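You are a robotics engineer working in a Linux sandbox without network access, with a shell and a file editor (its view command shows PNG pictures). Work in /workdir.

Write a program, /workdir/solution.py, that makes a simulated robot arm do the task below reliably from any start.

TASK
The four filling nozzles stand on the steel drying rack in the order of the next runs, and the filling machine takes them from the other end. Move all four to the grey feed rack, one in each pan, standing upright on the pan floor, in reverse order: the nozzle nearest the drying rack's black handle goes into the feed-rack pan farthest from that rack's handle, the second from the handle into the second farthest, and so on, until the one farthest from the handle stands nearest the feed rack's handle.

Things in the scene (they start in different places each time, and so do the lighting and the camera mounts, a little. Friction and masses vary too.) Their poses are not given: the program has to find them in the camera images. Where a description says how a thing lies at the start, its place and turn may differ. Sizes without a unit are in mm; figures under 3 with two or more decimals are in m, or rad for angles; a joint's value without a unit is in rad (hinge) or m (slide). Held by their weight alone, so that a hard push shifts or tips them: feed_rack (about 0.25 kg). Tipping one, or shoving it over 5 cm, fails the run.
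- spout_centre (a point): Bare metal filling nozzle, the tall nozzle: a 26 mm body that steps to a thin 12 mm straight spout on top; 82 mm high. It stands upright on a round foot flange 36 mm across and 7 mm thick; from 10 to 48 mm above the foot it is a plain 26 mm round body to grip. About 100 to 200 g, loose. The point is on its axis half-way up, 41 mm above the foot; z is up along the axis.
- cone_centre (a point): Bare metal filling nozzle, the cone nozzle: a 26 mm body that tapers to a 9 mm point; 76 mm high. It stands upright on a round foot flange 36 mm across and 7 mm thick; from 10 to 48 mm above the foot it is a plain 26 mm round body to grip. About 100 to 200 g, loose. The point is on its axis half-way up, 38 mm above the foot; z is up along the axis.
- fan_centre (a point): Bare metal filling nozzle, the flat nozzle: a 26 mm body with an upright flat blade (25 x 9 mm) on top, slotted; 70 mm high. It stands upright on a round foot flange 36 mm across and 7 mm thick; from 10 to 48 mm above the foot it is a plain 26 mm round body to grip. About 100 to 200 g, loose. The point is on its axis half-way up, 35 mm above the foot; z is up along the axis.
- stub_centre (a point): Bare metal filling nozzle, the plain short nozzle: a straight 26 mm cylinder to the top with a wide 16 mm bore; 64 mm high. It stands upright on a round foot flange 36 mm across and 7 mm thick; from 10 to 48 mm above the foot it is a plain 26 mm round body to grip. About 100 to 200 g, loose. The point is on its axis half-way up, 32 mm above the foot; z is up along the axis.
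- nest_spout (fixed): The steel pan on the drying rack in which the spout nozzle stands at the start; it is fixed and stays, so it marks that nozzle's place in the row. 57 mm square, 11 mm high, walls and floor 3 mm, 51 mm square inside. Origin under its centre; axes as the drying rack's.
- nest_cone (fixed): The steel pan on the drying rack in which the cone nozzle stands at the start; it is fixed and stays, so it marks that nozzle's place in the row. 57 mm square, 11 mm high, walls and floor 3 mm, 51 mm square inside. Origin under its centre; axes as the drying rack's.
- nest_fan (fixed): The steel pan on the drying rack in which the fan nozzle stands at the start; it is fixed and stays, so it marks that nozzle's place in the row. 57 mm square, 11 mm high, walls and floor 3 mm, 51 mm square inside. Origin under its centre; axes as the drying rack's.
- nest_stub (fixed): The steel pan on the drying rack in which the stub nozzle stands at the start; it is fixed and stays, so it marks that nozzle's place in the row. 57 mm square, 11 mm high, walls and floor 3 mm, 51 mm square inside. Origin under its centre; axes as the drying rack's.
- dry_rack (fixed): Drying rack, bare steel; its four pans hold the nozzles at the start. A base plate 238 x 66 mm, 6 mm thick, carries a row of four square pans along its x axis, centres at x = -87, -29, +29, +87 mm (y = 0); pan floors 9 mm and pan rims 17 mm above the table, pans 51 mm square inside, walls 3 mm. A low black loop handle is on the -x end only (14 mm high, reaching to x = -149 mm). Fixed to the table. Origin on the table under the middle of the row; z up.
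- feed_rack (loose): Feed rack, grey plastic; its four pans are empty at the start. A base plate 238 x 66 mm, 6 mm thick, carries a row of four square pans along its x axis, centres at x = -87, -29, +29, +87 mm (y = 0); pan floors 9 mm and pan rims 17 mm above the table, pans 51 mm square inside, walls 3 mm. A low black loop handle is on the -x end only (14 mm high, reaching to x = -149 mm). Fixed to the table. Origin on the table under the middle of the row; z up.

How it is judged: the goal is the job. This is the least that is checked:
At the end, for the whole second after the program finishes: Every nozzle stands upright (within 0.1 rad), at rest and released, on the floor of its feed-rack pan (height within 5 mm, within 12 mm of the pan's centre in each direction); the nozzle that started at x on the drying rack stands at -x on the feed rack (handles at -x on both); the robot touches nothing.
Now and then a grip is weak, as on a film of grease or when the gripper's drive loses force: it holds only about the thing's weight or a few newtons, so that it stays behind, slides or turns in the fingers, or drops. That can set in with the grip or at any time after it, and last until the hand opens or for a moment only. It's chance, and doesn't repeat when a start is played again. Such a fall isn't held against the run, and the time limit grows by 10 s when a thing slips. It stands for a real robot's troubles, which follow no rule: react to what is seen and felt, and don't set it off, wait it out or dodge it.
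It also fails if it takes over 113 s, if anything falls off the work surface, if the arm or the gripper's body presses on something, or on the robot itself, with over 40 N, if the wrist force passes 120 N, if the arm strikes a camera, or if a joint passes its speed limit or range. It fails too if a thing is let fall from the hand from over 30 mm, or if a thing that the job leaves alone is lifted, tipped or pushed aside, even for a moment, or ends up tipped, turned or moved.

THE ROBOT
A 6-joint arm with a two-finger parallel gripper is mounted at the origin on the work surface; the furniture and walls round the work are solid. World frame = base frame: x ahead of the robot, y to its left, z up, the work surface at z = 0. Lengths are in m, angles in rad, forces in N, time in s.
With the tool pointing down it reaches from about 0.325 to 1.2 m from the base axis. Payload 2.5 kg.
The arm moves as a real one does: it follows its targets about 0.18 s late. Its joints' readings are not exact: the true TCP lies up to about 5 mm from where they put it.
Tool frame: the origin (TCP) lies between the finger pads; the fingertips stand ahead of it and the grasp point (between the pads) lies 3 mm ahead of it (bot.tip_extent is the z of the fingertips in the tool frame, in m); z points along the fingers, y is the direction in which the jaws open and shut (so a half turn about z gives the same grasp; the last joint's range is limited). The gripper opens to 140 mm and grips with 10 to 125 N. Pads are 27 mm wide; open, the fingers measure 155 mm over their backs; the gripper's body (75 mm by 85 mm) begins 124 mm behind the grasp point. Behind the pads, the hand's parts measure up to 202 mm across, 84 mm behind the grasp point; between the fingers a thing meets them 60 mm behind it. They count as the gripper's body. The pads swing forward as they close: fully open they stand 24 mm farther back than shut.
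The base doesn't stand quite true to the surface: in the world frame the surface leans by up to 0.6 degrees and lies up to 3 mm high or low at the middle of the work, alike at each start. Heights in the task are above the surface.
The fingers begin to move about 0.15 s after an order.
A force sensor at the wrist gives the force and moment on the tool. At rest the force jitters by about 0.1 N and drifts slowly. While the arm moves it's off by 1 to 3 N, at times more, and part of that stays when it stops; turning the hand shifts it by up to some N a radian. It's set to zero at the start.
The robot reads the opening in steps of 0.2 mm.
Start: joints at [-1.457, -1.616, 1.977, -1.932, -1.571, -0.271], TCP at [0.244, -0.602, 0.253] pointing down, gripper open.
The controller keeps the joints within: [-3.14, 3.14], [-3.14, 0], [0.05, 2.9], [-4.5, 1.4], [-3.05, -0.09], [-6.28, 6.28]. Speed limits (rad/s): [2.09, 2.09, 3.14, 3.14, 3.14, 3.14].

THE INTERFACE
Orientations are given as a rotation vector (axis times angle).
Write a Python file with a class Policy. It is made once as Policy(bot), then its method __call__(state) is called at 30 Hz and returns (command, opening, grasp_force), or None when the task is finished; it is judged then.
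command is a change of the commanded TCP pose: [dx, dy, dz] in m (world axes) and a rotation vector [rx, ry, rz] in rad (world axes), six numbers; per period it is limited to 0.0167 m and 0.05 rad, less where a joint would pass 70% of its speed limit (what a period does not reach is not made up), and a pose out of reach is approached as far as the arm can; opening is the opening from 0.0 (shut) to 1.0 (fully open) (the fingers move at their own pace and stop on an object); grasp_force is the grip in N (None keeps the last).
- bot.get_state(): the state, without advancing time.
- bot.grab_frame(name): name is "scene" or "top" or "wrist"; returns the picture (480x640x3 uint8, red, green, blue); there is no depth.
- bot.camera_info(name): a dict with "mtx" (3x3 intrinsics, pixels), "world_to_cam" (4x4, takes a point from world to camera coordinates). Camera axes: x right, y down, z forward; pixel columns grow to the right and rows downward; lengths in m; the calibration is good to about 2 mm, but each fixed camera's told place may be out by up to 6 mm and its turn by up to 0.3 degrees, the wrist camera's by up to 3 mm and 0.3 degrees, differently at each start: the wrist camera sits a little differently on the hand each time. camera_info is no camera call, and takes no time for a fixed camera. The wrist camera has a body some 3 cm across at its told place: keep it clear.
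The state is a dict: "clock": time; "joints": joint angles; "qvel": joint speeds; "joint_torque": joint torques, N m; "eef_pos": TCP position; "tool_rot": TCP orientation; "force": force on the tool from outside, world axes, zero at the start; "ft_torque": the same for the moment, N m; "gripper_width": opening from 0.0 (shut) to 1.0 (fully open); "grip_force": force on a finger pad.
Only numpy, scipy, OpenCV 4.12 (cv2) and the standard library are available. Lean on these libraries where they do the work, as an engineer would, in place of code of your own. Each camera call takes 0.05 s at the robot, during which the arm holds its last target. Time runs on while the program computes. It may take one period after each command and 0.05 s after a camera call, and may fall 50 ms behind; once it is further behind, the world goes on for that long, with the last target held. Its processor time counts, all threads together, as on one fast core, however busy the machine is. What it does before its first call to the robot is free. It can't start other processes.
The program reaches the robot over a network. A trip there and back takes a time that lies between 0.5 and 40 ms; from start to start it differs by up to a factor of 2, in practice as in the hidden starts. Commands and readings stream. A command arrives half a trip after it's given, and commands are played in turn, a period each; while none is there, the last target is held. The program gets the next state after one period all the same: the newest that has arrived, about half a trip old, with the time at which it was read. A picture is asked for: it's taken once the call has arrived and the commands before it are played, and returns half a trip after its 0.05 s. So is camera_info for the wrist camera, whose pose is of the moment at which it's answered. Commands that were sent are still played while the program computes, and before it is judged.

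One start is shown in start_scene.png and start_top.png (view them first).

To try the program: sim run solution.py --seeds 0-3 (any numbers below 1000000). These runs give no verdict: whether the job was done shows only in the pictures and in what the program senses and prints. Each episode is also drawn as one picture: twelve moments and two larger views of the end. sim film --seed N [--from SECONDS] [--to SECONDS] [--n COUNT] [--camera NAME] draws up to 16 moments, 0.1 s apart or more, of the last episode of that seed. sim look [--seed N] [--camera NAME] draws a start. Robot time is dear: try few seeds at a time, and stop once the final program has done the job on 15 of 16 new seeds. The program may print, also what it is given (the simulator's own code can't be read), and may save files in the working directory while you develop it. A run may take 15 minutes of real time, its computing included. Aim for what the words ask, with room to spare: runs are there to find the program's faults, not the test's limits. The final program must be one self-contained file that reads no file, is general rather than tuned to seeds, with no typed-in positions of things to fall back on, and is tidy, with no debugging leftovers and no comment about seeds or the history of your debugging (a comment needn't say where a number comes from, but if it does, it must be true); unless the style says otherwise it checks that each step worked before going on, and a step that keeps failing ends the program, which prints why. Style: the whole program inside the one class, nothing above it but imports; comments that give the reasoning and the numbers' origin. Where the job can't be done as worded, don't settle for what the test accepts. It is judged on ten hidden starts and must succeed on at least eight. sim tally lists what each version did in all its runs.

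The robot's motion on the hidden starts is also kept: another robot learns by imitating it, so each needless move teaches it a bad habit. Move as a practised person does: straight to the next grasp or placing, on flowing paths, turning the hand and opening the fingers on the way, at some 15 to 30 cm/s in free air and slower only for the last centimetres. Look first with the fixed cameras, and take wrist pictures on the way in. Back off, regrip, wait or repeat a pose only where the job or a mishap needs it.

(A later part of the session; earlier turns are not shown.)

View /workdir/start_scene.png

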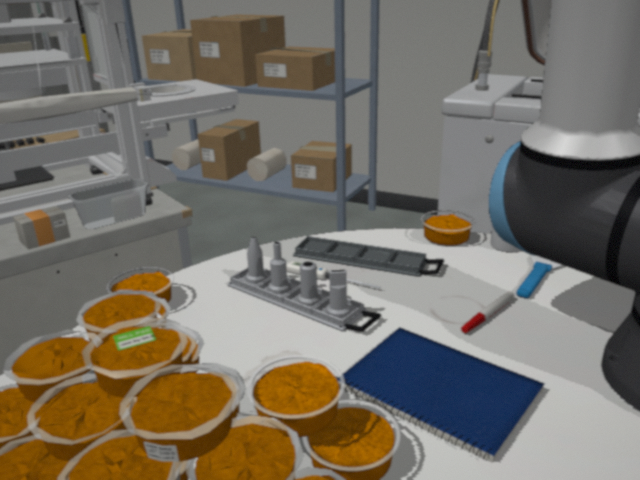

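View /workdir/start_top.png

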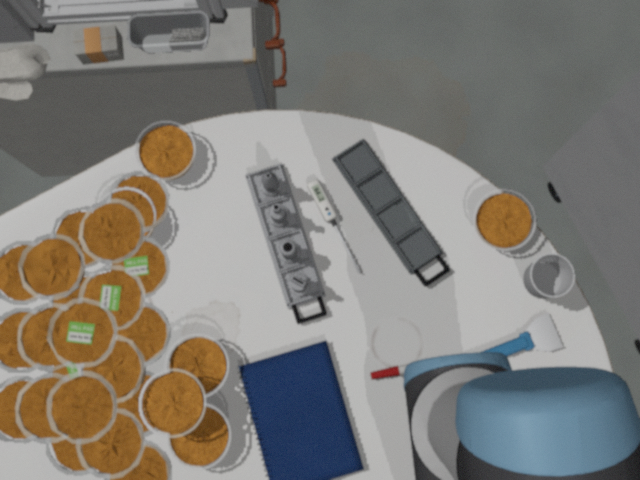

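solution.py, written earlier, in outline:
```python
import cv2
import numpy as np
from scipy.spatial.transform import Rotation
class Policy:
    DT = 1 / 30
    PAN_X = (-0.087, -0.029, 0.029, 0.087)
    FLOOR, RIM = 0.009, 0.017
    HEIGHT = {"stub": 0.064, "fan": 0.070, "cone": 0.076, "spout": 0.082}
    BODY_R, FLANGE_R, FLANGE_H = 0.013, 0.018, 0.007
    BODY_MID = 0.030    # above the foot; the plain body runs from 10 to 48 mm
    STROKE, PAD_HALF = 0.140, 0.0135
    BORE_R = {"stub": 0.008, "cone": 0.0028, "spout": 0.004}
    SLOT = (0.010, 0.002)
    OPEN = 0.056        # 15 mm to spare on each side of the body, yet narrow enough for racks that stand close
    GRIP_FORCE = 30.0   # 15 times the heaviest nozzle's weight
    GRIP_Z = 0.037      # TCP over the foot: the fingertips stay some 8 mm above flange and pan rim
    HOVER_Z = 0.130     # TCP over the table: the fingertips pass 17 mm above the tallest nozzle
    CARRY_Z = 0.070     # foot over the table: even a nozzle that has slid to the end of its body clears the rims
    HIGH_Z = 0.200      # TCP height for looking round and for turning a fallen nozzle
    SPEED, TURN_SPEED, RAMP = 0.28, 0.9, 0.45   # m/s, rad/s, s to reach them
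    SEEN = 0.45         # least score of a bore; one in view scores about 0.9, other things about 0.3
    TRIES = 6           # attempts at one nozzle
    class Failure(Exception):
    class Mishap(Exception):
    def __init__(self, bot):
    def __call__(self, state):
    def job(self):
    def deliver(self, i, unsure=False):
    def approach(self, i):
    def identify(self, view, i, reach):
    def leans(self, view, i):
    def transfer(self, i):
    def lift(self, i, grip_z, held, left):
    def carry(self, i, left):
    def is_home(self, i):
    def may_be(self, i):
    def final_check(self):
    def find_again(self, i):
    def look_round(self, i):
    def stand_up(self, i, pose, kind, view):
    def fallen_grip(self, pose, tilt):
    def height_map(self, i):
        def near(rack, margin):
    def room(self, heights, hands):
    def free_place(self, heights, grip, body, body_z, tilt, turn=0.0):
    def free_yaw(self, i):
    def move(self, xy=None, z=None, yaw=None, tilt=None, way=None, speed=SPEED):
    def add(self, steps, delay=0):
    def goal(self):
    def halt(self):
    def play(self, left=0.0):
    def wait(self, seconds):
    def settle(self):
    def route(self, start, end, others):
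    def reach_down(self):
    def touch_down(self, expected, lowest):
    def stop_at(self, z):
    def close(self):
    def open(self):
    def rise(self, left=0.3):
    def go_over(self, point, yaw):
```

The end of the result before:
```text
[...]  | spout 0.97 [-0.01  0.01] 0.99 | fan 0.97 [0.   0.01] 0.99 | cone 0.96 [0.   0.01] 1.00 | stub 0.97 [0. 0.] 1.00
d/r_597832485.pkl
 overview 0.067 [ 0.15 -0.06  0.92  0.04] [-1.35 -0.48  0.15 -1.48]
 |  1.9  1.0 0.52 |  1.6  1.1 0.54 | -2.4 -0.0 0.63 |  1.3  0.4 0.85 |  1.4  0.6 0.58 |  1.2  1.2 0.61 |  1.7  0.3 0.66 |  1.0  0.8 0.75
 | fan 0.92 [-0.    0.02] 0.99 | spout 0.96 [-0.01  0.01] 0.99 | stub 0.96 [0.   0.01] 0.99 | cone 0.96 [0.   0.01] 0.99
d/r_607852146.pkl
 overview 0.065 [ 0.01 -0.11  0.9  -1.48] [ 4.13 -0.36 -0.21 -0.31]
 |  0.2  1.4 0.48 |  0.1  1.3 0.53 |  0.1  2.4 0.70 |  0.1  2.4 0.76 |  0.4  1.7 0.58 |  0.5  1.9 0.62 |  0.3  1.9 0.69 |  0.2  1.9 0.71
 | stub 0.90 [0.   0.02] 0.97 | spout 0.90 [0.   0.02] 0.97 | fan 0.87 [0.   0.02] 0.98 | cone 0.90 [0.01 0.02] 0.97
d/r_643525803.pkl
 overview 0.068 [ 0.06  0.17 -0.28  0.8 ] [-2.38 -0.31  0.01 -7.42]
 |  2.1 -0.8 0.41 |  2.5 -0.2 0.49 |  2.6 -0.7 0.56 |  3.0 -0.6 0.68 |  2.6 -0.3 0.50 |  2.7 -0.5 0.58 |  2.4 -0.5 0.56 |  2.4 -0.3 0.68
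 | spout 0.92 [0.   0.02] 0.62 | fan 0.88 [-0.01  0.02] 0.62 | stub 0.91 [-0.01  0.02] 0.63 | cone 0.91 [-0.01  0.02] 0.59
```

```bash
cd /workdir; cat > t7.py <<'E'
import pickle,numpy as np,cv2,time,glob
from solution import Policy
np.set_printoptions(precision=2,suppress=True,linewidth=220)
P=Policy(None)
def mk(V): return P.make_view(V['im'],V['K'],V['T'])
out=[]
for f,j in (('r_27707435',6),('r_39369447',16),('r_597832485',11),('r_607852146',16)):
    D=pickle.load(open(f'd/{f}.pkl','rb'))
    P.dry,P.feed=P.find_racks(mk(D['v'][1])); P.measure_racks(mk(D['v'][2])); r=P.feed; v=mk(D['v'][j]); o=P.outline_model(v,r,1.2)
    p,_=P.fit_rack(v,r,7,[(0,0)])
    print(f)
    for ax in (0,1):
        d=np.arange(-6,6.1,.75); ps=np.array([np.r_[P.posed(r,np.eye(3)[ax]*k*1e-3+np.eye(3)[1-ax]*P.in_rack(r,p)[1-ax])[0,0],r[3]] for k in d])
        print(d); 
        for m,so in((P.rims,.06),(o,.2),(P.handle,.6)): print('  ',P.match(v,ps,m,so))
    im=cv2.resize(D['v'][j]['im'],None,fx=2,fy=2)
    for u in P.project(v,P.posed(p,P.rims[:,0]))[0]: cv2.circle(im,tuple(np.int32(u*2+1)),1,(255,0,0),-1)
    out.append(im[:,340:820,::-1])
cv2.imwrite('m.png',np.hstack(out))
E
python3 t7.py
```

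View /workdir/m.png

```text
r_27707435
[-6.   -5.25 -4.5  -3.75 -3.   -2.25 -1.5  -0.75  0.    0.75  1.5   2.25  3.    3.75  4.5   5.25  6.  ]
   [ 0.02  0.06  0.11  0.11  0.11  0.12  0.05  0.    0.04  0.21  0.25  0.18 -0.08 -0.11  0.04  0.23  0.23]
   [ 0.18  0.17 -0.04 -0.04  0.13  0.23  0.21  0.03  0.12  0.23  0.25  0.27  0.23  0.12  0.12  0.11  0.1 ]
   [0. 0. 0. 0. 0. 0. 0. 0. 0. 0. 0. 0. 0. 0. 0. 0. 0.]
[-6.   -5.25 -4.5  -3.75 -3.   -2.25 -1.5  -0.75  0.    0.75  1.5   2.25  3.    3.75  4.5   5.25  6.  ]
   [ 0.06  0.08  0.11  0.17  0.14 -0.01 -0.1  -0.08  0.14  0.15  0.09  0.01  0.05  0.16  0.19  0.25  0.14]
   [0.01 0.03 0.09 0.24 0.24 0.23 0.19 0.31 0.41 0.42 0.43 0.29 0.15 0.17 0.24 0.26 0.22]
   [0. 0. 0. 0. 0. 0. 0. 0. 0. 0. 0. 0. 0. 0. 0. 0. 0.]
r_39369447
[-6.   -5.25 -4.5  -3.75 -3.   -2.25 -1.5  -0.75  0.    0.75  1.5   2.25  3.    3.75  4.5   5.25  6.  ]
   [ 0.25  0.19  0.14  0.23  0.27  0.19 -0.08 -0.11  0.04  0.34  0.32  0.03 -0.1   0.02  0.37  0.4   0.24]
   [0.45 0.65 0.65 0.63 0.57 0.49 0.67 0.7  0.7  0.71 0.65 0.55 0.55 0.55 0.53 0.51 0.5 ]
   [0.07 0.07 0.08 0.08 0.09 0.09 0.09 0.1  0.11 0.11 0.14 0.14 0.14 0.14 0.13 0.11 0.09]
[-6.   -5.25 -4.5  -3.75 -3.   -2.25 -1.5  -0.75  0.    0.75  1.5   2.25  3.    3.75  4.5   5.25  6.  ]
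   [ 0.25  0.2   0.11  0.05 -0.06 -0.1   0.05  0.29  0.41  0.24 -0.04 -0.1   0.04  0.22  0.27  0.24  0.22]
   [ 0.24  0.2   0.19  0.2   0.25  0.4   0.51  0.55  0.53  0.46  0.33 -0.02 -0.13 -0.08  0.05  0.16  0.07]
   [0.19 0.18 0.16 0.11 0.05 0.06 0.1  0.13 0.12 0.12 0.13 0.13 0.14 0.14 0.08 0.03 0.03]
r_597832485
[-6.   -5.25 -4.5  -3.75 -3.   -2.25 -1.5  -0.75  0.    0.75  1.5   2.25  3.    3.75  4.5   5.25  6.  ]
   [ 0.13  0.11  0.06  0.23  0.33  0.41  0.03 -0.1  -0.01  0.41  0.43  0.2  -0.07 -0.01  0.28  0.3   0.24]
   [0.61 0.61 0.61 0.61 0.61 0.61 0.61 0.6  0.61 0.62 0.63 0.63 0.61 0.59 0.59 0.59 0.6 ]
   [-0.17 -0.17 -0.16 -0.17 -0.14 -0.14 -0.14 -0.16 -0.18 -0.18 -0.2  -0.23 -0.24 -0.25 -0.22 -0.2  -0.19]
[-6.   -5.25 -4.5  -3.75 -3.   -2.25 -1.5  -0.75  0.    0.75  1.5   2.25  3.    3.75  4.5   5.25  6.  ]
   [ 0.28  0.15  0.16  0.22  0.22 -0.   -0.08  0.17  0.41  0.27  0.06  0.03  0.23  0.29  0.34  0.32  0.31]
   [ 0.07  0.27  0.27  0.16 -0.02  0.1   0.49  0.62  0.61  0.56  0.12 -0.09  0.14  0.19  0.04 -0.06  0.01]
   [ 0.22  0.18  0.16  0.14  0.15  0.06 -0.03 -0.1  -0.14 -0.1  -0.07 -0.08 -0.13 -0.13 -0.04  0.05  0.1 ]
r_607852146
[-6.   -5.25 -4.5  -3.75 -3.   -2.25 -1.5  -0.75  0.    0.75  1.5   2.25  3.    3.75  4.5   5.25  6.  ]
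   [-0.03  0.01  0.18  0.3   0.2  -0.06 -0.13  0.06  0.18  0.2  -0.04 -0.07 -0.01  0.12  0.15  0.07  0.05]
   [0.75 0.76 0.69 0.62 0.59 0.59 0.69 0.76 0.78 0.79 0.7  0.62 0.61 0.62 0.59 0.59 0.58]
   [0.2  0.21 0.22 0.21 0.22 0.28 0.28 0.27 0.26 0.25 0.24 0.22 0.2  0.15 0.12 0.1  0.09]
[-6.   -5.25 -4.5  -3.75 -3.   -2.25 -1.5  -0.75  0.    0.75  1.5   2.25  3.    3.75  4.5   5.25  6.  ]
   [ 0.2   0.27  0.23  0.24  0.11  0.19  0.14  0.15 -0.05  0.02  0.2   0.17  0.02 -0.07  0.09  0.2   0.24]
   [-0.06 -0.01  0.22  0.4   0.4   0.29  0.17  0.13  0.4   0.7   0.79  0.8   0.62  0.21  0.29  0.33  0.22]
   [-0.05 -0.06 -0.08 -0.07 -0.06  0.01  0.08  0.14  0.27  0.29  0.27  0.21  0.13  0.08  0.07 -0.02 -0.22]
```

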